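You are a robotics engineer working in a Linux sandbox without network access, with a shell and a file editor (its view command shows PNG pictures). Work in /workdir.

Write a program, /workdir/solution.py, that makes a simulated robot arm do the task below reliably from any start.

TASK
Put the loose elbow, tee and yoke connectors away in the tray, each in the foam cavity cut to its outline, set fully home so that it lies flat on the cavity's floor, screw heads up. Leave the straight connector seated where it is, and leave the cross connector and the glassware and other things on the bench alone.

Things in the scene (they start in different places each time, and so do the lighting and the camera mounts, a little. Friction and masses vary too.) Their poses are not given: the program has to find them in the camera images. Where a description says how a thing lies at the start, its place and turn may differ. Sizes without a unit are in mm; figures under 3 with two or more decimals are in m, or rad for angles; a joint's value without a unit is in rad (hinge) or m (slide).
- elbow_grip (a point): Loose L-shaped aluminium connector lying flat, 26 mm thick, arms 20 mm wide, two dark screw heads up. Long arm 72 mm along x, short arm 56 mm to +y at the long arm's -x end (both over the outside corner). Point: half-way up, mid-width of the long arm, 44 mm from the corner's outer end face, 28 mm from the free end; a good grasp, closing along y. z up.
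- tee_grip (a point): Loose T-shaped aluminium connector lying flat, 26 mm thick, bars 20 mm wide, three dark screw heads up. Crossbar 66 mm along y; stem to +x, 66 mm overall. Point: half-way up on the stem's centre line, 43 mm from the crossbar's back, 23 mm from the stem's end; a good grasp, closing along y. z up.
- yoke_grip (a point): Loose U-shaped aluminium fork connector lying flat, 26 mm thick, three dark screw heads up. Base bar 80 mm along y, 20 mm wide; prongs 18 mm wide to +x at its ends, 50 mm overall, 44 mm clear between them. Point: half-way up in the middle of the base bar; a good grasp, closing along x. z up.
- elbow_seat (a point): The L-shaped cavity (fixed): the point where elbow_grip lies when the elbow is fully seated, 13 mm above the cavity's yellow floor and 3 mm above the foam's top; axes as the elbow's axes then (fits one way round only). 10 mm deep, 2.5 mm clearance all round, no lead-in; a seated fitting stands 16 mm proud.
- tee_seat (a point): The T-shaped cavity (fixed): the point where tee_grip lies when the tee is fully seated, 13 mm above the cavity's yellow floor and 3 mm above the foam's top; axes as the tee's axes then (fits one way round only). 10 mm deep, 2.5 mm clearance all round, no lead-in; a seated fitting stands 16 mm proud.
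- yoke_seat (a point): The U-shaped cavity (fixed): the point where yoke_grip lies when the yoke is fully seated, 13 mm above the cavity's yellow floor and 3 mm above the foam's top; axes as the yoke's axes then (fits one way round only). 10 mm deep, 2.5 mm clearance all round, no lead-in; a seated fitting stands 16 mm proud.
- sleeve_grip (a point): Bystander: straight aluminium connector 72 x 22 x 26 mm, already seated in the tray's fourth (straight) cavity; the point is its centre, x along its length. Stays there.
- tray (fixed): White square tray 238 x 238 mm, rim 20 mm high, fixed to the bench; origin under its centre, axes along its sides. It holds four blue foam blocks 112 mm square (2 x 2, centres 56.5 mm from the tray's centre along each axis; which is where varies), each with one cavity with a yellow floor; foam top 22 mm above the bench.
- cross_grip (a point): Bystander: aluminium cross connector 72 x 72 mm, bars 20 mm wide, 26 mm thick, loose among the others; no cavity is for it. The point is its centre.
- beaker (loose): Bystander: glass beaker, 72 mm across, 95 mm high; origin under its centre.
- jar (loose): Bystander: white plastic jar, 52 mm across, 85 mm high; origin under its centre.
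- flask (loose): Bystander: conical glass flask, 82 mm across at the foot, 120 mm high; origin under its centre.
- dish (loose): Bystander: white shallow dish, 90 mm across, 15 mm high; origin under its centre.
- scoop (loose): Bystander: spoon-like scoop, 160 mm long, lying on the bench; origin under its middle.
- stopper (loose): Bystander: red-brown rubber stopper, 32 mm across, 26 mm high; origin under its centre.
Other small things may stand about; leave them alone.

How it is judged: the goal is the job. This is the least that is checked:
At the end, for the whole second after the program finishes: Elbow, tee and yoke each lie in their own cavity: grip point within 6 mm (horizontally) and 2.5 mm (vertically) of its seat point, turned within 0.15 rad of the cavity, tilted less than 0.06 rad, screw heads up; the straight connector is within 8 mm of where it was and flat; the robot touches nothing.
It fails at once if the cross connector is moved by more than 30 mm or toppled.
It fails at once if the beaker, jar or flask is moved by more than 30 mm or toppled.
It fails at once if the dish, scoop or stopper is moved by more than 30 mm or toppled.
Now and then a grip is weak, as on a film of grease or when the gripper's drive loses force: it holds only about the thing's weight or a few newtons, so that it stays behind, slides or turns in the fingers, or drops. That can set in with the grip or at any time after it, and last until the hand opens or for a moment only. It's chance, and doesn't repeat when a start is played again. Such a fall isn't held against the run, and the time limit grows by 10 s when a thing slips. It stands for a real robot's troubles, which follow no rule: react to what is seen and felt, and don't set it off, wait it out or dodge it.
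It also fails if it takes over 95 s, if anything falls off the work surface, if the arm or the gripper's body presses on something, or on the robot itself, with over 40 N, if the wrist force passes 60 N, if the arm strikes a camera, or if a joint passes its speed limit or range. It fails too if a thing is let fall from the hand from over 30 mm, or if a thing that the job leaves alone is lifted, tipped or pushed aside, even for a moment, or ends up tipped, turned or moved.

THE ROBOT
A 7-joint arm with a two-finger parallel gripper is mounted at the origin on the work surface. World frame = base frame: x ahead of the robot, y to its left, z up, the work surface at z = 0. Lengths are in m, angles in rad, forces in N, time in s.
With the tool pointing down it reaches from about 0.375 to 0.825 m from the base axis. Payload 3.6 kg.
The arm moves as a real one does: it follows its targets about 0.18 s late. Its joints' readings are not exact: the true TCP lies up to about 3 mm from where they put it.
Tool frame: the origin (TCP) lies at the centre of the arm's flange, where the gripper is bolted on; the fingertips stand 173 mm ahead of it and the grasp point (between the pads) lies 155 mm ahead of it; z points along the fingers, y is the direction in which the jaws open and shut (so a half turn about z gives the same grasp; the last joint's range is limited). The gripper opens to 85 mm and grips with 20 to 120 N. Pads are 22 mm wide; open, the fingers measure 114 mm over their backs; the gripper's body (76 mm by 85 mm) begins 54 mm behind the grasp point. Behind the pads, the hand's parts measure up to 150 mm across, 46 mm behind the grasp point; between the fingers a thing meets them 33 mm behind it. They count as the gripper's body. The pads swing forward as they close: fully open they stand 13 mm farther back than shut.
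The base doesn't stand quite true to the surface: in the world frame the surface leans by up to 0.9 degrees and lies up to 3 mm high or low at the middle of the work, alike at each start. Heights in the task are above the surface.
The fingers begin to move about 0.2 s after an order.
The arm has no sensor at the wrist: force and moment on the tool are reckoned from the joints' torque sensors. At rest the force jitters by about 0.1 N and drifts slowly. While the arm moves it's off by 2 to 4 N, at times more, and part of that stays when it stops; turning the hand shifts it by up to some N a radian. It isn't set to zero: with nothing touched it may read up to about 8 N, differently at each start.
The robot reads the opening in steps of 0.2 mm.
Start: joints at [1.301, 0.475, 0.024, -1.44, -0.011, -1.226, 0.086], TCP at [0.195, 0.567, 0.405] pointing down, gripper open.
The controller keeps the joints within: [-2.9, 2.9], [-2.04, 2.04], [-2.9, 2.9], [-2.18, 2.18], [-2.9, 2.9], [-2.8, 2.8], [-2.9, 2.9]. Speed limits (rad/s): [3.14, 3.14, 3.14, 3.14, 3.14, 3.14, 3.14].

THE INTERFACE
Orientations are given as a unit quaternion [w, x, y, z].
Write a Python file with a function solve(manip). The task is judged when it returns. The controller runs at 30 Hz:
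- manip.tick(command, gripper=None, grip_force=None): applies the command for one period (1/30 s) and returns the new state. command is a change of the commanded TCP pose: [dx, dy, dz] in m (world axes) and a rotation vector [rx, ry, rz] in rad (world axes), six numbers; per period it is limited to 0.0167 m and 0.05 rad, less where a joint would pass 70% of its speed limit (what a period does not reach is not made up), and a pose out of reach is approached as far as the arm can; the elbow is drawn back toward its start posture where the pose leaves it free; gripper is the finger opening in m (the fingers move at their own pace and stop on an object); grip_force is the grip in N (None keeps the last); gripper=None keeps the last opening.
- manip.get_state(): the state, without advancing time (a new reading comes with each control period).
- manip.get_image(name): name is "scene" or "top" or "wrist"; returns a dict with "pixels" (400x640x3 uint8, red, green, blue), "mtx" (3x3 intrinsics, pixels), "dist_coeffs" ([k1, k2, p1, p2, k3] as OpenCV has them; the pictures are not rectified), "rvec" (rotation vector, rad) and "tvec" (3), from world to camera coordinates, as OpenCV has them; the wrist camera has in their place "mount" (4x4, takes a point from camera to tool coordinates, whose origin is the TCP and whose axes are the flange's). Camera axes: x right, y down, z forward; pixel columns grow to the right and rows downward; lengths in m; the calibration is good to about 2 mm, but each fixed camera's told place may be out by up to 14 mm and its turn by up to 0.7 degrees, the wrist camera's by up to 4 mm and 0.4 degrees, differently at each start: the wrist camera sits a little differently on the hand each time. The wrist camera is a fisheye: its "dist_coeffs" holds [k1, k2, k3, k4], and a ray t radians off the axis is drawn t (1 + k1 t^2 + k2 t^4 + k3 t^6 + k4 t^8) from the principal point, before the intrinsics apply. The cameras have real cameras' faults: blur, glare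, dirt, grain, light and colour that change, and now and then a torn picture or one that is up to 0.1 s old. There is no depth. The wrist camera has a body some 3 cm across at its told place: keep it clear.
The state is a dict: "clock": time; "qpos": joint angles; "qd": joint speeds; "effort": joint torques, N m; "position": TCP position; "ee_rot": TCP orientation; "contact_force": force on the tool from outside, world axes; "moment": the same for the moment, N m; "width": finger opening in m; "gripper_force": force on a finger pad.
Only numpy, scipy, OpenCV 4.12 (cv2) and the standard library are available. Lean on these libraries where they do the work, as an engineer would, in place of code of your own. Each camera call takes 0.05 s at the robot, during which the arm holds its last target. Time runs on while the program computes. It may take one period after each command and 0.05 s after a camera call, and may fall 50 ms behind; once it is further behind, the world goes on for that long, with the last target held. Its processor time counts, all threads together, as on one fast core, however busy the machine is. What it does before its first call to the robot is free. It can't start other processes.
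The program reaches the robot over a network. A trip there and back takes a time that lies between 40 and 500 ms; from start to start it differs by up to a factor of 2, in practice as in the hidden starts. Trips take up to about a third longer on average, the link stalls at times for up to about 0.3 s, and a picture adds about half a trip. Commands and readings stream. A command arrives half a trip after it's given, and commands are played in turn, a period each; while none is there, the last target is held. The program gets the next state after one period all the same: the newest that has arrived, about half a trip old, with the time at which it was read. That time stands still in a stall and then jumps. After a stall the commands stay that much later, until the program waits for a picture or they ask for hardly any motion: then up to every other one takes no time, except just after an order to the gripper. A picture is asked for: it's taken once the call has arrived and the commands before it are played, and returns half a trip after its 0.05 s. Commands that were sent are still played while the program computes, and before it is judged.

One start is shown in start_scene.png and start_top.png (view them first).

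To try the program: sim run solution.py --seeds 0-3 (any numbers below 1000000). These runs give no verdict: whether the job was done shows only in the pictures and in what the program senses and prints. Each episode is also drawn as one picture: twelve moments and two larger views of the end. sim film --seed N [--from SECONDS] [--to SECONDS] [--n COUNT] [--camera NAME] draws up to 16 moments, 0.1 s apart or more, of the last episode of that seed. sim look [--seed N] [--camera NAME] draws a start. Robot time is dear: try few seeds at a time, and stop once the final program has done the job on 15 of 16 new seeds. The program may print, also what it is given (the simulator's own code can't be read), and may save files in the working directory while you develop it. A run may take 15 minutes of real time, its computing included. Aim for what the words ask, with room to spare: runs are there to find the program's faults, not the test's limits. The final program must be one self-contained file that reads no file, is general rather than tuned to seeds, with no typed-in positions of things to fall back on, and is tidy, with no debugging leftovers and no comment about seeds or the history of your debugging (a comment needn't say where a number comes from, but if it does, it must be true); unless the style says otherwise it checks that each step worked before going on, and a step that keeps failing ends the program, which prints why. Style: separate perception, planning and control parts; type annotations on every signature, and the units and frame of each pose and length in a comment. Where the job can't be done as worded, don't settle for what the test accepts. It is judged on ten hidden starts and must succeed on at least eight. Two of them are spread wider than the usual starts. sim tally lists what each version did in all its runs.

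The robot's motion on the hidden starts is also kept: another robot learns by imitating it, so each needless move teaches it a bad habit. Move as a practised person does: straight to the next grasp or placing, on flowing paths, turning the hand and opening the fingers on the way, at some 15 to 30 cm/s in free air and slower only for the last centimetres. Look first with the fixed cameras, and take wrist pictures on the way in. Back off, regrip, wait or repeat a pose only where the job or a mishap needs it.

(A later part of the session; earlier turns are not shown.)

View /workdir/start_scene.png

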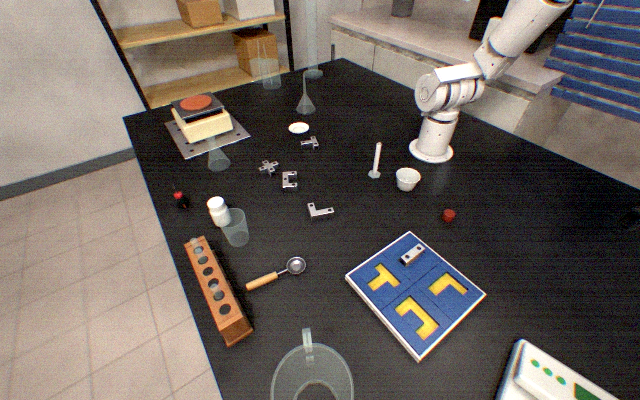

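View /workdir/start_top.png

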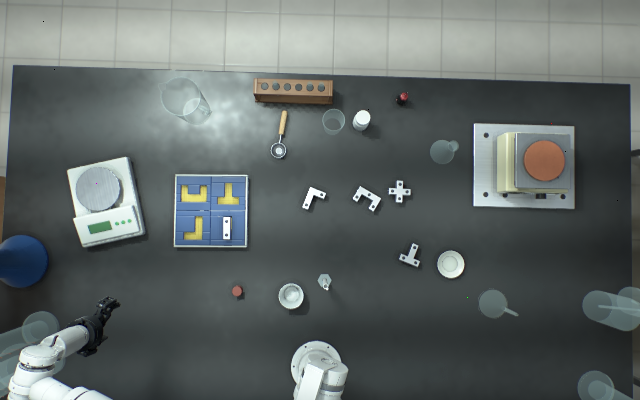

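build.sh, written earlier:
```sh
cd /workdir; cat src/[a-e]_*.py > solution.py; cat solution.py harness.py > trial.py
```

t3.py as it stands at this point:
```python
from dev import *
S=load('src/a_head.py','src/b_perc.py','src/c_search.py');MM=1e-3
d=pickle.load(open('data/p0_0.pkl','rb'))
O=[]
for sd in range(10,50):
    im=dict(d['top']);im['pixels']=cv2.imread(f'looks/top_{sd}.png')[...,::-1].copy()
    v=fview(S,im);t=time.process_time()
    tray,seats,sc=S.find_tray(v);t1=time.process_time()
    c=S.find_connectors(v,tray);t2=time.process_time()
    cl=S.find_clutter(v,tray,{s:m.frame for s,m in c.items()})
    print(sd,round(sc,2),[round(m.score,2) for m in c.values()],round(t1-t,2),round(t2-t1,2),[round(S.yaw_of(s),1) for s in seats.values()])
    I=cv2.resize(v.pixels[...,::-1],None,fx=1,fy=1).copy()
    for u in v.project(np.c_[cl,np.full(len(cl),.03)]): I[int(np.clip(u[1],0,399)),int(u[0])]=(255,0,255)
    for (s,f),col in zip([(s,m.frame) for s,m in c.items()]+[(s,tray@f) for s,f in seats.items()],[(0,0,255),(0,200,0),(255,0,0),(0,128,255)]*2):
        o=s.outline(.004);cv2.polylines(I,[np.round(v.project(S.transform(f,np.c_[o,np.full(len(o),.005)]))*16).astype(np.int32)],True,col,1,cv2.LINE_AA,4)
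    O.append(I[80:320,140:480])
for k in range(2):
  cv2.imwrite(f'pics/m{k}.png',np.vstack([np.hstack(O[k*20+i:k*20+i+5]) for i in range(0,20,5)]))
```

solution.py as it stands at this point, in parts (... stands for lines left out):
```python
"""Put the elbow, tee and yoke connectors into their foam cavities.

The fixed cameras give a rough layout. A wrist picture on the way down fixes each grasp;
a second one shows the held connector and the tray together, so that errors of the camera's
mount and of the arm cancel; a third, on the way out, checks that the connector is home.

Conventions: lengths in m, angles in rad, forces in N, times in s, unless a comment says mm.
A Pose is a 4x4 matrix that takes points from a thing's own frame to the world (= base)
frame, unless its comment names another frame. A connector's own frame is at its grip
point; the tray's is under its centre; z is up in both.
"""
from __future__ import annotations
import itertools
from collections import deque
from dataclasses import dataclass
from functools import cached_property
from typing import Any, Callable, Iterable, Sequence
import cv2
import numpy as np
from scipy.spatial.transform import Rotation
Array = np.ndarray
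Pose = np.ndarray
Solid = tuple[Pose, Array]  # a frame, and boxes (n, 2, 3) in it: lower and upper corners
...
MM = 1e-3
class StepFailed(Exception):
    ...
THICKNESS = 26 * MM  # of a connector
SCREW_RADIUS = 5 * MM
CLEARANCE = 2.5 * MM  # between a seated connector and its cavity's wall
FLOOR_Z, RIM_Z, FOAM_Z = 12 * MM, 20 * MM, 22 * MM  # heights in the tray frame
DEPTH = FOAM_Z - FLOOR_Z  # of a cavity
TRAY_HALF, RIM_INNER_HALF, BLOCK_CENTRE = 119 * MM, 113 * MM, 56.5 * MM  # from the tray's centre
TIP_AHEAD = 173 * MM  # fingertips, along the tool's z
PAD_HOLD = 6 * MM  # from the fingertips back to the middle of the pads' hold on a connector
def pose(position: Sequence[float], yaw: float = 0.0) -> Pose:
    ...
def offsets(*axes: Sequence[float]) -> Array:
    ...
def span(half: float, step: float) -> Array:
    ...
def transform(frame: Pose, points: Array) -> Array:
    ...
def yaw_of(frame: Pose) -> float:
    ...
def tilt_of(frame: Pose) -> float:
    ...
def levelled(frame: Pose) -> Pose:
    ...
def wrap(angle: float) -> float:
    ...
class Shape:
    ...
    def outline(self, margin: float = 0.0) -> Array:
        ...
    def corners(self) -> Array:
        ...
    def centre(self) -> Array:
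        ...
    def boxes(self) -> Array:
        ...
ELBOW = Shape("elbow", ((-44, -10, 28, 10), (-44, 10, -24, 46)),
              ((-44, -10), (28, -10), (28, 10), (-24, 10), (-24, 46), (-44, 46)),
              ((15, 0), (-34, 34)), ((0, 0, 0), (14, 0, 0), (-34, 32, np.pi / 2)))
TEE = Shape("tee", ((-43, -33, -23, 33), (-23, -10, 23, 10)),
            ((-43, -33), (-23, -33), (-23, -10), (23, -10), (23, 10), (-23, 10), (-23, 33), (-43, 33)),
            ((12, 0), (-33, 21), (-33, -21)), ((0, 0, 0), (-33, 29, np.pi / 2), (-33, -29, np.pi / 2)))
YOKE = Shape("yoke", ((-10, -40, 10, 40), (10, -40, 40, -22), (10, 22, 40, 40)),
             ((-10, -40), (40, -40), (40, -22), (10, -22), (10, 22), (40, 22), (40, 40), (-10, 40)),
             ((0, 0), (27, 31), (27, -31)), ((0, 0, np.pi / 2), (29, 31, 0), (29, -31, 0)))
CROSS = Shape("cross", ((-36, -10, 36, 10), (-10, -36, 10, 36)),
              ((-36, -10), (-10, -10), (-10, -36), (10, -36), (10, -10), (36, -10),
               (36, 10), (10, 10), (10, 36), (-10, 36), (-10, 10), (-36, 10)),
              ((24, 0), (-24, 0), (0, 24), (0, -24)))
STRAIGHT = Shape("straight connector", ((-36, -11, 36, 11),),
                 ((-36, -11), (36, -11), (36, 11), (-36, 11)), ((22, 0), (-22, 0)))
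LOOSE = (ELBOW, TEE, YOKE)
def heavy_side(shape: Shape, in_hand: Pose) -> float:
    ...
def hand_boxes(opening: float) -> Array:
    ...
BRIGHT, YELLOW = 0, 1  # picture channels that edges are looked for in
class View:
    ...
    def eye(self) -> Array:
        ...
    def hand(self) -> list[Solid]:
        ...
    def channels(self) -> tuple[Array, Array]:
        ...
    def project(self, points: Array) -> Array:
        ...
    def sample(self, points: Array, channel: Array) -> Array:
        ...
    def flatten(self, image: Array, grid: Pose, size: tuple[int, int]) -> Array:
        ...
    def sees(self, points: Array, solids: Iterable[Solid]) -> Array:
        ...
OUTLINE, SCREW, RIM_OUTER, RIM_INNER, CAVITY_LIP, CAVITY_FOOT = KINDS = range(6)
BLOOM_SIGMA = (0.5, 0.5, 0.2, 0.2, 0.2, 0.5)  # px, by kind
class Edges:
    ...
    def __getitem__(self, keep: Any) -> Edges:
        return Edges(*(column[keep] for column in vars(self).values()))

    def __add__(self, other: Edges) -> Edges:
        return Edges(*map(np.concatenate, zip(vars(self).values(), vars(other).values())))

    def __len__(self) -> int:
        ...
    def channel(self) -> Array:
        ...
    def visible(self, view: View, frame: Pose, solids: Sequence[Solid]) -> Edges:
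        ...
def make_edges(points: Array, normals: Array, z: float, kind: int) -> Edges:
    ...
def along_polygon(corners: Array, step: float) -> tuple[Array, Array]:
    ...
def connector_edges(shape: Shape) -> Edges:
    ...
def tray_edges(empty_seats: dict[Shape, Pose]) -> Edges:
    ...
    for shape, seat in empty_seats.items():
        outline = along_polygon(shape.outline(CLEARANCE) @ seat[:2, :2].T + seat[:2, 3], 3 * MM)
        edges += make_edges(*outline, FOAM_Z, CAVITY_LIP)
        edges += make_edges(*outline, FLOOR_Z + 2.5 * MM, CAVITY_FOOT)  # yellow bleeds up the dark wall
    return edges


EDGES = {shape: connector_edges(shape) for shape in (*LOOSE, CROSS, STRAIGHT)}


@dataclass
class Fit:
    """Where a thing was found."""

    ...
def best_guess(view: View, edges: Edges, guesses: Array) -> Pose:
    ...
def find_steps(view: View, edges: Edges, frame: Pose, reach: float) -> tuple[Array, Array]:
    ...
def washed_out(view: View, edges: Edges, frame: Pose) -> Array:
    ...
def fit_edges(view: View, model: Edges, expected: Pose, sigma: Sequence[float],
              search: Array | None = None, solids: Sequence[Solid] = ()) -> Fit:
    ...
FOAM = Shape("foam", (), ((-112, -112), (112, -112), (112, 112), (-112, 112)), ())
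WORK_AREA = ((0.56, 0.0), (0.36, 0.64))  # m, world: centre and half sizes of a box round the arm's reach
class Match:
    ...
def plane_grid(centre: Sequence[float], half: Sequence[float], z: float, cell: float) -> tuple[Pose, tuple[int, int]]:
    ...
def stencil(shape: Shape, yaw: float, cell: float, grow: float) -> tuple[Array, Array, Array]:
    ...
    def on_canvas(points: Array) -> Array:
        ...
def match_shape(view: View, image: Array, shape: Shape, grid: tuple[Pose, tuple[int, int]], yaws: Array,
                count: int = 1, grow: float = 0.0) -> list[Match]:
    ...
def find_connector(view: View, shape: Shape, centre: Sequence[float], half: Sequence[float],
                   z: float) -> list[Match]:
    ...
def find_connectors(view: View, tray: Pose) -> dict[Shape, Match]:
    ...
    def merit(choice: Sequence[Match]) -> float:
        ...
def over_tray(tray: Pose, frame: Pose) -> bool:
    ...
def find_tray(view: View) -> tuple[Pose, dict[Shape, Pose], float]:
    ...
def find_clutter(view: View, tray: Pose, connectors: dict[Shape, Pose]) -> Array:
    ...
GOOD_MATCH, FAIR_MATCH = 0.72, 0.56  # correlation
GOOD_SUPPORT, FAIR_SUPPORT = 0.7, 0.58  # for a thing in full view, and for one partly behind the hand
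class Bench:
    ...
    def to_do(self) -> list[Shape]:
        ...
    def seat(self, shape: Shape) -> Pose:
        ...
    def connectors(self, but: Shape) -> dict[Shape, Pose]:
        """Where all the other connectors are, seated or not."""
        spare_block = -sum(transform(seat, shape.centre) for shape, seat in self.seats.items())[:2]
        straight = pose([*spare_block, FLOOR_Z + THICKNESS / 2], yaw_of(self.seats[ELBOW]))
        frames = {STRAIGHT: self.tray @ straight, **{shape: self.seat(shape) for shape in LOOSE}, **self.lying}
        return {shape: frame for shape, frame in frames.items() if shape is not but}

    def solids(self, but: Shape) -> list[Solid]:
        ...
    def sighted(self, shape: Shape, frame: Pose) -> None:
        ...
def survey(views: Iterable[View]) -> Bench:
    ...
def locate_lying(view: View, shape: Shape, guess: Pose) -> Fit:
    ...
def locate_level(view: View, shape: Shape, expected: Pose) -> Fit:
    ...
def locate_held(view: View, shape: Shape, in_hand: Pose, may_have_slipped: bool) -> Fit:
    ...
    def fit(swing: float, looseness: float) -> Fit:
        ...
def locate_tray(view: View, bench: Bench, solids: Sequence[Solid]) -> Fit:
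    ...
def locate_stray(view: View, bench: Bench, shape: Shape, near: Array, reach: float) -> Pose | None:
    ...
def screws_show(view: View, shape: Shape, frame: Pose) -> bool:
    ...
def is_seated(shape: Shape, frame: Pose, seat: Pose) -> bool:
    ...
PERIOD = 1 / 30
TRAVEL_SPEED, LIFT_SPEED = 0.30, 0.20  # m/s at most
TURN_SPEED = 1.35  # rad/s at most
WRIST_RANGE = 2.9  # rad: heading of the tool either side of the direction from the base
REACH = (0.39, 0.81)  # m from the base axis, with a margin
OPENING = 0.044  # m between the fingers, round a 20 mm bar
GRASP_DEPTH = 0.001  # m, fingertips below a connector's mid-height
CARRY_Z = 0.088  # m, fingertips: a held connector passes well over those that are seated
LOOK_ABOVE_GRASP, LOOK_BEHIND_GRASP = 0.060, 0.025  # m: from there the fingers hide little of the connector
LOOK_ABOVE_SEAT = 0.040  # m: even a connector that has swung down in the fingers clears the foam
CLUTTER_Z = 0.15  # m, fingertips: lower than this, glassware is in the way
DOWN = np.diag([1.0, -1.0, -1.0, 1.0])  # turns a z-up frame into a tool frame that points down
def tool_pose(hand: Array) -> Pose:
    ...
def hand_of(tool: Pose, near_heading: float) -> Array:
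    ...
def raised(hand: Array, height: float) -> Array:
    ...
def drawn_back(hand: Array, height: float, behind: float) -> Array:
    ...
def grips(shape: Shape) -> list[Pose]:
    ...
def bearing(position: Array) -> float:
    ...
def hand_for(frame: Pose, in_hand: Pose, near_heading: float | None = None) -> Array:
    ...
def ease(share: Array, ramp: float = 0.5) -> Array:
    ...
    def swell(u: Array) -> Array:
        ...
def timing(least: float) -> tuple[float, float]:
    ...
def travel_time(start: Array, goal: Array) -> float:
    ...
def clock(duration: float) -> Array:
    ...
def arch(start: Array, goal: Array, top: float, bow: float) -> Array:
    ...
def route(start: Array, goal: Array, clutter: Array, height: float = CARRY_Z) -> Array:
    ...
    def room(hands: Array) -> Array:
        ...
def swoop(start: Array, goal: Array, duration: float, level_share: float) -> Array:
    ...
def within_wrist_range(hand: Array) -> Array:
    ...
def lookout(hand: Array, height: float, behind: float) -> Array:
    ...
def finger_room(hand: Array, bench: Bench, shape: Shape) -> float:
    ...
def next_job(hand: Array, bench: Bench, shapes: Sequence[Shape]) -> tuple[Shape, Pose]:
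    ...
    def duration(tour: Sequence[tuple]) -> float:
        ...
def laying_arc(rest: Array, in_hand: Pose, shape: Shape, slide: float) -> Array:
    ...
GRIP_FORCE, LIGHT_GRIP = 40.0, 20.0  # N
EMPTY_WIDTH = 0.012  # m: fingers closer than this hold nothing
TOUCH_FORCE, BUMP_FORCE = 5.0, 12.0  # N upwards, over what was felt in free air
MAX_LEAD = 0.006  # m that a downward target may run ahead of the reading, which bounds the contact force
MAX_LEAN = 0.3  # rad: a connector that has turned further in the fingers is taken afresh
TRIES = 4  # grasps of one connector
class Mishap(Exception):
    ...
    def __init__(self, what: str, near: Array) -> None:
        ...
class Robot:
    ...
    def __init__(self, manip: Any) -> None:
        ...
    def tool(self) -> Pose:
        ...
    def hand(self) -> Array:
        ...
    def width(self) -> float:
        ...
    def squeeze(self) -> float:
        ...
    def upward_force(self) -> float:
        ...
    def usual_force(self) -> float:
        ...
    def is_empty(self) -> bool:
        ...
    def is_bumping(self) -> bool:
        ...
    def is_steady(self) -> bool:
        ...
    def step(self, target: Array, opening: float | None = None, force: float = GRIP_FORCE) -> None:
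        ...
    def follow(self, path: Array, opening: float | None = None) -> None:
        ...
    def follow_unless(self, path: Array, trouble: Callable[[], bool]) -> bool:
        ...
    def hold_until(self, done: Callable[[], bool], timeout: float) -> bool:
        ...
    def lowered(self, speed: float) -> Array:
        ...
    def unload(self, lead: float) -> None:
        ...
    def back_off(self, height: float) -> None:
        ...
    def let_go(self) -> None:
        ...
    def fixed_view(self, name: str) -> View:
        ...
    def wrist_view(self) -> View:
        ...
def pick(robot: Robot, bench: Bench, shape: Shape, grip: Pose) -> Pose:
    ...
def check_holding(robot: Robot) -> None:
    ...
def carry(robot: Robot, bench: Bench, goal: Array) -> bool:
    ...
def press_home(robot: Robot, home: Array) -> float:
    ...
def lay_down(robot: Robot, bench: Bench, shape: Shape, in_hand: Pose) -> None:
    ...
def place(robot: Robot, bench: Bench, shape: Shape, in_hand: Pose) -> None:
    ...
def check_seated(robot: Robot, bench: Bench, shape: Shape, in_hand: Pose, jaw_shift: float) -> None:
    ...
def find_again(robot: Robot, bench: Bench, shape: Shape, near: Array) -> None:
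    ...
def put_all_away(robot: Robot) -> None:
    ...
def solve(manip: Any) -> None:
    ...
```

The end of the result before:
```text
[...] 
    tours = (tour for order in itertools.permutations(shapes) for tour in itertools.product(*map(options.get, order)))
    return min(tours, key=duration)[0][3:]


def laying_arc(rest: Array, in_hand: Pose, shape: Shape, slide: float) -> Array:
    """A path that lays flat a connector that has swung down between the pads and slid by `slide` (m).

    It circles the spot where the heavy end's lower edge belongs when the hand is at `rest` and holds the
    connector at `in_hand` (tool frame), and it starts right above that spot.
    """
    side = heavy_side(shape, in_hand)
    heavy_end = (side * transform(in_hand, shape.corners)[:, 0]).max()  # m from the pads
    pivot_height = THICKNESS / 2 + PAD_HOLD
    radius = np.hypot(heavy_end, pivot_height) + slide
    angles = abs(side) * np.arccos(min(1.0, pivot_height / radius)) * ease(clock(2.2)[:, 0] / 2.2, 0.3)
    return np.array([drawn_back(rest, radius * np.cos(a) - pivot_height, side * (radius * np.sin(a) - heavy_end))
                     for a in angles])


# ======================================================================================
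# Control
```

```bash
cd /workdir; python3 - <<'E'
s=open('src/a_head.py').read().replace("a third, on the way out, checks that the connector is home.","a third, as the fingers open, checks that the connector is home.")
open('src/a_head.py','w').write(s)
s=open('src/b_perc.py').read().replace("for shape in (*LOOSE, CROSS, STRAIGHT)}","for shape in LOOSE}").replace("""        return Edges(*(column[keep] for column in vars(self).values()))""","""        return Edges(self.points[keep], self.normals[keep], self.kind[keep])""").replace("""        return Edges(*map(np.concatenate, zip(vars(self).values(), vars(other).values())))""","""        return Edges(np.r_[self.points, other.points], np.r_[self.normals, other.normals], np.r_[self.kind, other.kind])""")
open('src/b_perc.py','w').write(s)
E
sh build.sh; awk 'length>120{print FILENAME": "FNR}' solution.py; sim run solution.py --seeds 1000-1007
```

```text
seed 1000: ran (37.22 s, 0.8 s of it while the program computed)
  peaks (forces smoothed over 0.04 s; joint_speed as a share of its limit): {'wrist_N': 15.8, 'joint_speed': 0.34}
  printed:
    The tee is seated.
    The elbow is seated.
    The yoke is seated.
seed 1001: ran (38.51 s, 1.45 s of it while the program computed)
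  peaks (forces smoothed over 0.04 s; joint_speed as a share of its limit): {'wrist_N': 14.38, 'joint_speed': 0.52}
  printed:
    The tee is seated.
    The elbow is seated.
    The yoke is seated.
seed 1002: ran (35.49 s, 0.78 s of it while the program computed)
  peaks (forces smoothed over 0.04 s; joint_speed as a share of its limit): {'wrist_N': 29.03, 'joint_speed': 0.53}
  printed:
    The elbow is seated.
    The yoke is seated.
    The tee is seated.
seed 1003: ran (39.51 s, 0.87 s of it while the program computed)
  peaks (forces smoothed over 0.04 s; joint_speed as a share of its limit): {'wrist_N': 18.96, 'joint_speed': 0.35}
  printed:
    The elbow is seated.
    The tee is seated.
    The yoke is seated.
seed 1004: ran (40.25 s, 0.87 s of it while the program computed)
  peaks (forces smoothed over 0.04 s; joint_speed as a share of its limit): {'wrist_N': 21.23, 'joint_speed': 0.55}
  printed:
    The yoke is seated.
    The elbow caught 5 mm above its seat; lining it up again.
    The elbow is seated.
    The tee is seated.
seed 1005: ran (37.34 s, 0.8 s of it while the program computed)
  peaks (forces smoothed over 0.04 s; joint_speed as a share of its limit): {'wrist_N': 22.66, 'joint_speed': 0.44}
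  printed:
    The elbow is seated.
    The yoke is seated.
    The tee is seated.
seed 1006: ran (39.38 s, 1.18 s of it while the program computed)
  peaks (forces smoothed over 0.04 s; joint_speed as a share of its limit): {'wrist_N': 18.74, 'joint_speed': 0.41}
  printed:
    The elbow caught 10 mm above its seat; lining it up again.
    The elbow is seated.
    The yoke is seated.
    The tee may not be seated; looking for it.
    The tee is seated.
seed 1007: ran (43.67 s, 1.24 s of it while the program computed)
  peaks (forces smoothed over 0.04 s; joint_speed as a share of its limit): {'wrist_N': 21.95, 'joint_speed': 0.35}
  printed:
    The elbow is seated.
    The tee may not be seated; looking for it.
    The tee is seated.
    The yoke is seated.
seed 1000 drawn, picture: /workdir/pics/film_30_1000.png
seed 1001 drawn, picture: /workdir/pics/film_30_1001.png
seed 1002 drawn, picture: /workdir/pics/film_30_1002.png
seed 1003 drawn, picture: /workdir/pics/film_30_1003.png
seed 1004 drawn, picture: /workdir/pics/film_30_1004.png
seed 1005 drawn, picture: /workdir/pics/film_30_1005.png
seed 1006 drawn, picture: /workdir/pics/film_30_1006.png
seed 1007 drawn, picture: /workdir/pics/film_30_1007.png
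8 run
```

```bash
cd /workdir; sim run trial.py --seeds 1004,1006,1007
```

```text
seed 1004: ran (66.33 s, 1.95 s of it while the program computed)
  peaks (forces smoothed over 0.04 s; joint_speed as a share of its limit): {'wrist_N': 20.73, 'joint_speed': 0.54}
  printed:
      job yoke [1]
         5.0 lying yoke   d [-6.3 21.8  3.6] r [30.  2. 33.] sup 0.96
         9.0 held  yoke   d [-1.6 -1.7  0.9] r [ -2.  -3. -11.] sup 0.81
         9.0 tray  yoke   d [-5.7  3.   5.2] r [ 8.  9. 14.] sup 0.96
             touch 9.1 mouth err [-0.7  0.8] end [-0.7  0.6] q7 1.79
    The yoke caught 9 mm above its seat; lining it up again.
        11.6 held  yoke   d [ 0.  -0.2  0.9] r [-12.  -2.  -8.] sup 0.84
        11.6 tray  yoke   d [0.5 0.1 0.8] r [ 3.  3. -2.] sup 0.92
             touch 9.3 mouth err [-1.2  0.5] end [-0.9  0.3] q7 1.78
    The yoke caught 9 mm above its seat; lining it up again.
    The yoke moved in the fingers or would not go in, and was laid down; looking for it.
        22.5 stray yoke   d [0. 0. 0.] r [0. 0. 0.] sup 0.00
        24.5 stray yoke   d [0. 0. 0.] r [0. 0. 0.] sup 0.00
        26.2 stray yoke   d [-0.9  2.8  0.1] r [  16.    4. -671.] sup 1.00
      job yoke [1]
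        28.1 lying yoke   d [ 0.4 -1.3 -1. ] r [ 3. -4. -2.] sup 1.00
        32.1 held  yoke   d [-0.3 -0.8 -0.1] r [15.  2. -3.] sup 0.80
        32.1 tray  yoke   d [-0.5  0.1  0.3] r [ 4. -1.  1.] sup 0.94
             touch -3.1 mouth err [-0.8  0.3] end [-0.5  0.1] q7 1.83
        35.3 seatedyoke   d [-1.2 -0.4 -2.6] r [-3. -8.  2.] sup 0.91
    The yoke is seated.
      job elbow [0]
        38.9 lying elbow  d [-6.2  2.2 -1.2] r [-0. -3. 32.] sup 0.94
        43.1 held  elbow  d [-0.7  0.2  0.4] r [ 1. 21. 24.] sup 0.87
        43.1 tray  elbow  d [-2.7 -4.4 -0. ] r [-12.  -6.   3.] sup 0.89
             touch -2.0 mouth err [-0.1 -0. ] end [ 0.2 -0.1] q7 0.37
        46.1 seatedelbow  d [-0.5 -0.9 -2.9] r [ 2.  2. -2.] sup 0.91
    The elbow is seated.
      job tee [0]
        49.7 lying tee    d [-4.8  5.4 -3.3] r [-8.  8.  7.] sup 1.00
        51.4 GRIP DIP
    The tee slipped out of the fingers; looking for it.
        53.4 stray tee    d [  -1.4    1.5 -194.4] r [   4.    3. 2315.] sup 1.00
      job tee [0]
        54.9 lying tee    d [ 0.4 -0.8  0. ] r [-9.  5.  0.] sup 1.00
        60.2 held  tee    d [-1.9 -0.   0.5] r [ -0.  15. -11.] sup 0.87
        60.2 tray  tee    d [1.4 0.9 2.7] r [-12.  -5.   0.] sup 0.95
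             touch -6.0 mouth err [-0. -0.] end [ 0.1 -0.1] q7 0.16
        63.6 seatedtee    d [-0.2 -0.8 -7.4] r [6. 6. 4.] sup 0.88
    The tee is seated.
    data/run_5729_25.pkl
seed 1006: ran (39.42 s, 1.23 s of it while the program computed)
  peaks (forces smoothed over 0.04 s; joint_speed as a share of its limit): {'wrist_N': 18.77, 'joint_speed': 0.4}
  printed:
      job elbow [0]
         5.5 lying elbow  d [-4.4  1.7 -1.7] r [  5.  -0. -36.] sup 0.99
        10.1 held  elbow  d [-0.1  1.4  0.1] r [ 0. 35. -9.] sup 0.90
        10.1 tray  elbow  d [ 0.2 -1.2  2.7] r [15. -5. -8.] sup 0.89
             touch 10.4 mouth err [-0.9 -0.4] end [-0.9 -0.4] q7 0.45
    The elbow caught 10 mm above its seat; lining it up again.
        12.7 held  elbow  d [ 4.3 -0.1 -2.1] r [   2. -202.   10.] sup 0.95
        12.7 tray  elbow  d [1.6 0.1 0.4] r [5. 2. 2.] sup 0.90
             touch 3.2 mouth err [ 0.4 -0.5] end [ 0.8 -0.1] q7 0.33
        15.9 seatedelbow  d [-0.7  0.8  2.8] r [ 1.  1. -6.] sup 0.82
    The elbow is seated.
      job yoke [0]
        18.1 lying yoke   d [-2.6 -0.1 -0.3] r [20. 13. -4.] sup 0.98
        22.4 held  yoke   d [-1.7 -0.2 -0.1] r [13. -0.  3.] sup 0.95
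        22.4 tray  yoke   d [-3.9 -0.2 -0.5] r [-2. -4.  2.] sup 0.90
             touch -0.3 mouth err [-0.3  0.3] end [0.4 0.3] q7 -0.95
        25.6 seatedyoke   d [ 0.9  0.5 -0.4] r [ 0.  1. -1.] sup 0.91
    The yoke is seated.
      job tee [0]
        28.4 lying tee    d [-0.7  1.3 -1.2] r [ 19.   0. -55.] sup 0.99
        33.0 held  tee    d [-1.4  1.8  0.3] r [ 1. 24. 11.] sup 0.86
        33.0 tray  tee    d [3.3 0.8 0. ] r [-0.  1. -3.] sup 0.97
             touch -0.4 mouth err [-0.1 -0.1] end [-0.  -0.1] q7 0.60
        36.0 seatedtee    d [-0.4  1.9 -1.1] r [ 0.  5. 20.] sup 0.78
    The tee may not be seated; looking for it.
        37.8 stray tee    d [-1.7 -0.4 -7.9] r [-21. 161.  21.] sup 1.00
        37.8 tray  tee    d [-0.3  0.5 -0.3] r [-1.  0.  1.] sup 0.93
    The tee is seated.
    data/run_8324_24.pkl
seed 1007: ran (43.81 s, 1.14 s of it while the program computed)
  peaks (forces smoothed over 0.04 s; joint_speed as a share of its limit): {'wrist_N': 22.32, 'joint_speed': 0.35}
  printed:
      job elbow [1]
         4.8 lying elbow  d [ -2.8 -14.8   0.3] r [-7.  9.  9.] sup 1.00
        10.7 held  elbow  d [-0.6 -1.1 -0.2] r [-0. -3. -6.] sup 0.93
        10.7 tray  elbow  d [ 0.2 -5.2  5.7] r [14.  0. -6.] sup 0.84
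             touch 0.9 mouth err [0.4 0.1] end [ 0.4 -0.3] q7 -2.29
        14.1 seatedelbow  d [ 0.1 -0.2  0.2] r [-2.  4. -3.] sup 0.90
    The elbow is seated.
      job tee [0]
        18.1 lying tee    d [-0.8  1.6 -3.6] r [9. 9. 9.] sup 0.99
        23.6 held  tee    d [-1.7  1.7  0.3] r [-1. -2. 14.] sup 0.98
        23.6 tray  tee    d [3.5 4.5 0.8] r [ 5. -3. -2.] sup 0.94
             touch -1.5 mouth err [-0.6 -0.3] end [-0.1 -0.1] q7 0.72
        28.4 seatedtee    d [ 1.7 -3.8 -2.8] r [ 1.  4. 19.] sup 0.88
    The tee may not be seated; looking for it.
        30.2 stray tee    d [ 0.8 -0.6 -1.3] r [-8. -7. 27.] sup 1.00
        30.2 tray  tee    d [-0.   0.4  0.4] r [-3. -6.  1.] sup 0.90
    The tee is seated.
      job yoke [0]
        33.2 lying yoke   d [-1.3 -1.9 -0.9] r [ 8.  8. -1.] sup 0.99
        38.3 held  yoke   d [-1.7 -0.3  0.5] r [-0. -1.  3.] sup 0.89
        38.3 tray  yoke   d [-4.3 -0.7 -2.2] r [-0.  4. -1.] sup 0.84
             touch -0.5 mouth err [0.3 0.6] end [0.  0.2] q7 -0.57
        41.2 seatedyoke   d [-0.4 -0.1 -0.8] r [-7. -1.  1.] sup 0.86
    The yoke is seated.
    data/run_25707_23.pkl
seed 1004 drawn, picture: /workdir/pics/film_33_1004.png
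seed 1006 drawn, picture: /workdir/pics/film_33_1006.png
seed 1007 drawn, picture: /workdir/pics/film_33_1007.png
3 run
```

```bash
cd /workdir && cat src/e_ctrl.py && sim tally
```

```bash
cd /workdir && cat src/a_head.py src/b_perc.py; cat harness.py vn.py
```

```bash
cd /workdir && cat src/c_search.py
```

```bash
cd /workdir && cat src/d_plan.py
```

```text
# ======================================================================================
# Control
# ======================================================================================

GRIP_FORCE, LIGHT_GRIP = 40.0, 20.0  # N
EMPTY_WIDTH = 0.012  # m: fingers closer than this hold nothing
TOUCH_FORCE, BUMP_FORCE = 5.0, 12.0  # N upwards, over what was felt in free air
MAX_LEAD = 0.006  # m that a downward target may run ahead of the reading, which bounds the contact force
MAX_LEAN = 0.3  # rad: a connector that has turned further in the fingers is taken afresh
TRIES = 4  # grasps of one connector


class Mishap(Exception):
    """The connector is not where it should be, and has to be found again."""

    def __init__(self, what: str, near: Array) -> None:
        """`near` (m, world) is where to look for it."""
        super().__init__(what)
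        self.near = near


class Robot:
    """The arm, the gripper and the cameras."""

    def __init__(self, manip: Any) -> None:
        self.manip = manip
        self.states: deque[dict[str, Any]] = deque([manip.get_state()], maxlen=30)
        self.target = hand_of(self.tool, bearing(self.states[-1]["position"]))  # the hand last commanded
        self.least_squeeze = 0.0  # N on a pad, since the present grip was taken

    @property
    def tool(self) -> Pose:
        """The TCP frame as last read."""
        frame = pose(self.states[-1]["position"])
        frame[:3, :3] = Rotation.from_quat(self.states[-1]["ee_rot"], scalar_first=True).as_matrix()
        return frame

    @property
    def hand(self) -> Array:
        """The hand as last read."""
        return hand_of(self.tool, self.target[3])

    @property
    def width(self) -> float:
        """The finger opening (m)."""
        return self.states[-1]["width"]

    @property
    def squeeze(self) -> float:
        """The force (N) on a finger pad."""
        return self.states[-1]["gripper_force"]

    @property
    def upward_force(self) -> float:
        """The force (N) on the tool along the world's z, sensor offset included."""
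        return self.states[-1]["contact_force"][2]

    @property
    def usual_force(self) -> float:
        """What `upward_force` (N) has mostly read over the last second."""
        return float(np.median([state["contact_force"][2] for state in self.states]))

    def is_empty(self) -> bool:
        """Whether the fingers have closed on nothing."""
        return self.width < EMPTY_WIDTH

    def is_bumping(self) -> bool:
        """Whether the tool has just come down on something."""
        return self.upward_force - self.usual_force > BUMP_FORCE

    def is_steady(self) -> bool:
        """Whether the TCP is near its target and has all but stopped."""
        then, now = self.states[max(-4, -len(self.states))], self.states[-1]
        moved = np.linalg.norm(now["position"] - then["position"])
        return moved < 0.025 * (now["clock"] - then["clock"]) and np.linalg.norm((self.hand - self.target)[:3]) < 0.008

    def step(self, target: Array, opening: float | None = None, force: float = GRIP_FORCE) -> None:
        """Command a hand for one period, and optionally a finger opening (m) with its force (N)."""
        old, new = tool_pose(self.target), tool_pose(target)
        turn = Rotation.from_matrix(new[:3, :3] @ old[:3, :3].T).as_rotvec()
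        self.states.append(self.manip.tick(np.r_[new[:3, 3] - old[:3, 3], turn], gripper=opening,
                                           grip_force=None if opening is None else force))
        self.target = target.copy()
        self.least_squeeze = min(self.least_squeeze, self.squeeze)

    def follow(self, path: Array, opening: float | None = None) -> None:
        """Play a path, setting the fingers to `opening` (m) on the way."""
        for i, target in enumerate(path):
            self.step(target, opening if i == 0 else None)

    def follow_unless(self, path: Array, trouble: Callable[[], bool]) -> bool:
        """Play a path; if `trouble` turns up, brake along it and return False."""
        for i, target in enumerate(path):
            self.step(target)
            if trouble():
                if not self.is_bumping():
                    self.follow(path[np.minimum(i + np.cumsum([1, 1, 1, 0, 1, 0, 0]), len(path) - 1)])
                return False
        return True

    def hold_until(self, done: Callable[[], bool], timeout: float) -> bool:
        """Keep the target until `done`, for `timeout` (s) at most."""
        for _ in clock(timeout):
            if done():
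                return True
            self.step(self.target)
        return done()

    def lowered(self, speed: float) -> Array:
        """The next target for sinking at `speed` (m/s), held back so that it never leads the reading by much."""
        return raised(self.target, -np.clip(MAX_LEAD - (self.hand - self.target)[2], 0, speed * PERIOD))

    def unload(self, lead: float) -> None:
        """Stop pressing down: bring the target up to `lead` (m) below where the hand is."""
        self.step(raised(self.target, np.clip((self.hand - self.target)[2] - lead, 0, 0.015)))

    def back_off(self, height: float) -> None:
        """Take the load off at once, and rise by `height` (m) from where the hand is."""
        self.unload(0.0)
        self.follow(swoop(self.target, raised(self.target, height), timing(height / LIFT_SPEED)[0], 1.0))

    def let_go(self) -> None:
        """Open the fingers where the hand is."""
        self.step(self.target, OPENING)
        if not self.hold_until(lambda: self.width > 0.026, 3.0):
            raise StepFailed("the fingers do not open")

    def fixed_view(self, name: str) -> View:
        """A picture from a fixed camera."""
        image = self.manip.get_image(name)
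        from_world = pose(np.ravel(image["tvec"]))
        from_world[:3, :3] = cv2.Rodrigues(np.asarray(image["rvec"]))[0]
        return View(image["pixels"], image["mtx"], image["dist_coeffs"], np.linalg.inv(from_world))

    def wrist_view(self) -> View:
        """A picture from the wrist camera, taken once the arm has caught up enough for its pose to be known."""
        self.hold_until(self.is_steady, 1.2)
        before = self.hand
        image = self.manip.get_image("wrist")
        self.states.append(self.manip.get_state())
        astray = self.hand - self.target
        if np.linalg.norm(astray[:3]) > 0.012 or abs(astray[3]) > 0.04:  # the controller cut a command short
            self.target = self.hand
        tool = tool_pose(0.3 * before + 0.7 * self.hand)
        return View(image["pixels"], image["mtx"], image["dist_coeffs"], tool @ image["mount"], tool, self.width)


def pick(robot: Robot, bench: Bench, shape: Shape, grip: Pose) -> Pose:
    """Take hold of a connector so that it is at `grip` (tool frame); returns where it is in the tool frame."""
    guess = np.r_[hand_for(bench.lying[shape], grip)[:4], 0, 0]
    for aside in (0.0, 0.04):  # a second picture is from elsewhere, which moves the glare
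        look = lookout(guess, LOOK_ABOVE_GRASP + aside / 2, LOOK_BEHIND_GRASP + aside)
        robot.follow(route(robot.target, look, bench.clutter), OPENING)
        fit = locate_lying(robot.wrist_view(), shape, bench.lying[shape])
        if fit.support > GOOD_SUPPORT:
            break
    else:
        raise Mishap("is not where it was seen", guess[:3])
    bench.sighted(shape, fit.frame)

    grasp = within_wrist_range(hand_for(fit.frame, grip, guess[3]))
    if over_tray(bench.tray, fit.frame):
        grasp[2] = max(grasp[2], bench.tray[2, 3] + FOAM_Z + 0.005)
    duration = max(1.0, 0.5 + 3.3 * travel_time(robot.target, grasp))
    if not robot.follow_unless(swoop(robot.target, grasp, duration, 0.6), robot.is_bumping):
        robot.back_off(0.02)
        raise Mishap("was met by a fingertip", fit.frame[:3, 3])
    for _ in range(2):
        robot.step(grasp, 0.0)
        robot.hold_until(lambda: robot.squeeze > GRIP_FORCE / 2 or robot.is_empty(), 1.3)
        if robot.squeeze > GRIP_FORCE / 2 and EMPTY_WIDTH < robot.width < 0.024:
            robot.least_squeeze = robot.squeeze
            slack = (np.linalg.inv(robot.tool) @ fit.frame - grip)[:3, 3]
            return pose(slack * [1, 0, 1]) @ grip  # the pads centre it and square it up
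        missed = robot.is_empty() or robot.width > 0.024
        robot.let_go()
        if missed:
            break
    raise Mishap("was not gripped firmly", fit.frame[:3, 3])


def check_holding(robot: Robot) -> None:
    """Raise a Mishap if the fingers have closed on nothing."""
    if robot.is_empty():
        last_held = [state for state in robot.states if state["width"] > EMPTY_WIDTH] or robot.states
        raise Mishap("slipped out of the fingers", last_held[-1]["position"])


def carry(robot: Robot, bench: Bench, goal: Array) -> bool:
    """Take the held connector to the hand `goal`; stops and returns False if it slides off the pads' flats."""
    width = robot.width
    arrived = robot.follow_unless(route(robot.target, goal, bench.clutter), lambda: robot.width < width - 0.002)
    check_holding(robot)
    return arrived


def press_home(robot: Robot, home: Array) -> float:
    """Lower the held connector towards the hand `home` until it touches; returns how far above (m) that was."""
    duration = max(0.7, 0.5 + 4 * travel_time(robot.target, home))
    if not robot.follow_unless(swoop(robot.target, raised(home, DEPTH + 0.004), duration, 0.6), robot.is_bumping):
        return float((robot.hand - home)[2])
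    free_air: list[float] = []
    for time in clock(4.0)[:, 0]:
        error = robot.hand - home
        free_air.append(robot.upward_force)
        if free_air[-1] - np.median(free_air) > TOUCH_FORCE or error[2] < -0.006 or robot.is_empty():
            break
        speed = 0.018 if error[2] > 0.005 else 0.010
        if error[2] > DEPTH and np.linalg.norm(error[:2]) > 0.0013 and time < 0.9:  # not yet over the cavity
            speed = 0.0
        target = robot.lowered(speed)
        if time > 0.2 and error[2] > DEPTH - 0.002:  # trim out what joint friction leaves, until the walls guide it
            target[:2] -= 1.2 * PERIOD * error[:2]
        robot.step(target)
    return float(error[2])


def lay_down(robot: Robot, bench: Bench, shape: Shape, in_hand: Pose) -> None:
    """Put a connector that has moved from `in_hand` (tool frame) back where it was taken from, and let go."""
    rest = within_wrist_range(hand_for(bench.lying[shape], in_hand))
    start = laying_arc(rest, in_hand, shape, 0.0)[0]
    robot.follow_unless(route(robot.target, raised(start, 0.03), bench.clutter, CARRY_Z + 0.03), robot.is_empty)
    robot.hold_until(robot.is_steady, 1.0)
    check_holding(robot)
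    free_air = robot.usual_force
    for _ in clock(4.0):
        if robot.upward_force - free_air > TOUCH_FORCE + 2 or robot.target[2] < start[2]:
            break
        robot.step(robot.lowered(0.018))
    slide = max(0.0, robot.target[2] - start[2])
    robot.step(robot.target, 0.0, LIGHT_GRIP)
    give = 0.0  # m above the arc, by what is felt
    for hand in laying_arc(rest, in_hand, shape, slide):
        give = max(0.0, give + PERIOD * np.clip(0.002 * (robot.upward_force - free_air - BUMP_FORCE), -0.015, 0.04))
        robot.step(raised(hand, give))
    robot.hold_until(robot.is_steady, 0.5)
    robot.let_go()


def place(robot: Robot, bench: Bench, shape: Shape, in_hand: Pose) -> None:
    """Carry the held connector, at `in_hand` (tool frame), to its cavity, seat it, let go and check."""
    look = raised(hand_for(bench.seat(shape), in_hand), LOOK_ABOVE_SEAT)
    arrived = carry(robot, bench, look)
    expected, doubts, catches = in_hand, 0, 0
    while arrived and doubts < 3 and catches < 2:
        view = robot.wrist_view()
        check_holding(robot)
        held = locate_held(view, shape, expected, catches > 0 or robot.least_squeeze < GRIP_FORCE / 2)
        tray = locate_tray(view, bench, [(held.frame, shape.boxes), *bench.solids(shape)])
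        seen_in_hand = np.linalg.inv(view.tool) @ held.frame
        if min(held.support, tray.support) < FAIR_SUPPORT or tilt_of(held.frame) > MAX_LEAN:
            doubts += 1
            continue
        bench.tray = tray.frame
        home = hand_for(bench.seat(shape), seen_in_hand, look[3])
        height = press_home(robot, home)
        check_holding(robot)
        if height < DEPTH / 2:
            robot.unload(0.0015)
            robot.let_go()
            check_seated(robot, bench, shape, seen_in_hand, view.jaw_shift)
            return
        print(f"The {shape.name} caught {height / MM:.0f} mm above its seat; lining it up again.")
        catches += 1
        # Touching the foam early means that it has slid down the pads.
        expected = pose([0, 0, np.clip(height - DEPTH, 0, 0.008)]) @ seen_in_hand
        robot.back_off(0.012)
    lay_down(robot, bench, shape, in_hand)
    raise Mishap("moved in the fingers or would not go in, and was laid down", bench.lying[shape][:3, 3])


def check_seated(robot: Robot, bench: Bench, shape: Shape, in_hand: Pose, jaw_shift: float) -> None:
    """Check that a connector just let go shows in its seat, and where it was held (`in_hand`, tool frame).

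    One that stayed on the foam and slid up the pads shows several mm off both. `jaw_shift` (m) is as in View.
    """
    view = robot.wrist_view()
    view.jaw_shift = jaw_shift
    seat, held = bench.seat(shape), view.tool @ in_hand
    fit = locate_level(view, shape, pose([0, 0, held[2, 3] - seat[2, 3]]) @ seat)
    off_seat, off_hold = (np.linalg.norm((fit.frame - frame)[:2, 3]) for frame in (seat, held))
    if fit.support < FAIR_SUPPORT or off_seat > 0.004 or off_hold > 0.003:
        raise Mishap("may not be seated", seat[:3, 3])
    del bench.lying[shape]


def find_again(robot: Robot, bench: Bench, shape: Shape, near: Array) -> None:
    """Look round `near` (m, world) for a connector that went astray, and record where it is."""
    over = np.r_[near[:2], 0, robot.target[3], 0, 0]
    for height, behind, reach in ((0.11, 0.04, 0.14), (0.18, 0.10, 0.25), (0.20, 0.0, 0.30)):  # m
        robot.follow(route(robot.target, lookout(over, height, behind), bench.clutter), OPENING)
        view = robot.wrist_view()
        frame = locate_stray(view, bench, shape, near, reach)
        if frame is None:
            continue
        bench.sighted(shape, frame)
        if over_tray(bench.tray, frame):
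            tray = locate_tray(view, bench, [(frame, shape.boxes), *bench.solids(shape)])
            if tray.support > FAIR_SUPPORT:
                bench.tray = tray.frame
            if is_seated(shape, frame, bench.seat(shape)):
                del bench.lying[shape]
        return
    raise StepFailed(f"the {shape.name} is nowhere to be seen lying screw heads up")


def put_all_away(robot: Robot) -> None:
    """Survey the bench, then seat one connector after another."""
    bench = survey(robot.fixed_view(name) for name in ("top", "scene", "top", "scene"))
    while bench.to_do:
        shape, grip = next_job(robot.target, bench, bench.to_do)
        for _ in range(TRIES):
            try:
                place(robot, bench, shape, pick(robot, bench, shape, grip))
            except Mishap as mishap:
                print(f"The {shape.name} {mishap}; looking for it.")
                find_again(robot, bench, shape, mishap.near)
            if shape not in bench.to_do:
                print(f"The {shape.name} is seated.")
                break
            _, grip = next_job(robot.target, bench, [shape])
        else:
            raise StepFailed(f"the {shape.name} is still not seated after {TRIES} tries")


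def solve(manip: Any) -> None:
    """Do the task, or stop and say why not; either way the hand ends clear of the tray."""
    robot = Robot(manip)
    try:
        put_all_away(robot)
    except StepFailed as failure:
        print(f"Giving up: {failure}.")
    if robot.target[2] < CARRY_Z:
        robot.back_off(CARRY_Z - robot.target[2])
    robot.hold_until(robot.is_steady, 1.0)
version 1, probe0.py: 1 runs, on seeds 1; peak wrist force 0 N, highest fall 0 mm, largest shift of a thing to be left alone 0 mm
version 2, probe1.py: 1 runs, on seeds 1; peak wrist force 2 N, highest fall 0 mm, largest shift of a thing to be left alone 0 mm
version 3, trial.py: 1 runs, on seeds 1; peak wrist force 32 N, highest fall 0 mm, largest shift of a thing to be left alone 0 mm
version 4, trial.py: 4 runs, on seeds 2-5; peak wrist force 23 N, highest fall 2 mm, largest shift of a thing to be left alone 0 mm
version 5, trial.py: 6 runs, on seeds 6,11-12,16,18,68; peak wrist force 25 N, highest fall 0 mm, largest shift of a thing to be left alone 12 mm
version 6, fault.py: 3 runs, on seeds 20-22; peak wrist force 27 N, highest fall 55 mm, largest shift of a thing to be left alone 2 mm
version 7, fault.py: 2 runs, on seeds 23-24; peak wrist force 28 N, highest fall 0 mm, largest shift of a thing to be left alone 0 mm
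version 8, fault.py: 2 runs, on seeds 25-26; peak wrist force 23 N, highest fall 0 mm, largest shift of a thing to be left alone 0 mm
version 9, fault.py: 2 runs, on seeds 25,27; peak wrist force 25 N, highest fall 1 mm, largest shift of a thing to be left alone 0 mm
version 10, solution.py as it stands: 8 runs, on seeds 1000-1007; peak wrist force 29 N, highest fall 0 mm, largest shift of a thing to be left alone 0 mm
version 11, trial.py: 3 runs, on seeds 1004,1006-1007; peak wrist force 22 N, highest fall 1 mm, largest shift of a thing to be left alone 0 mm
```

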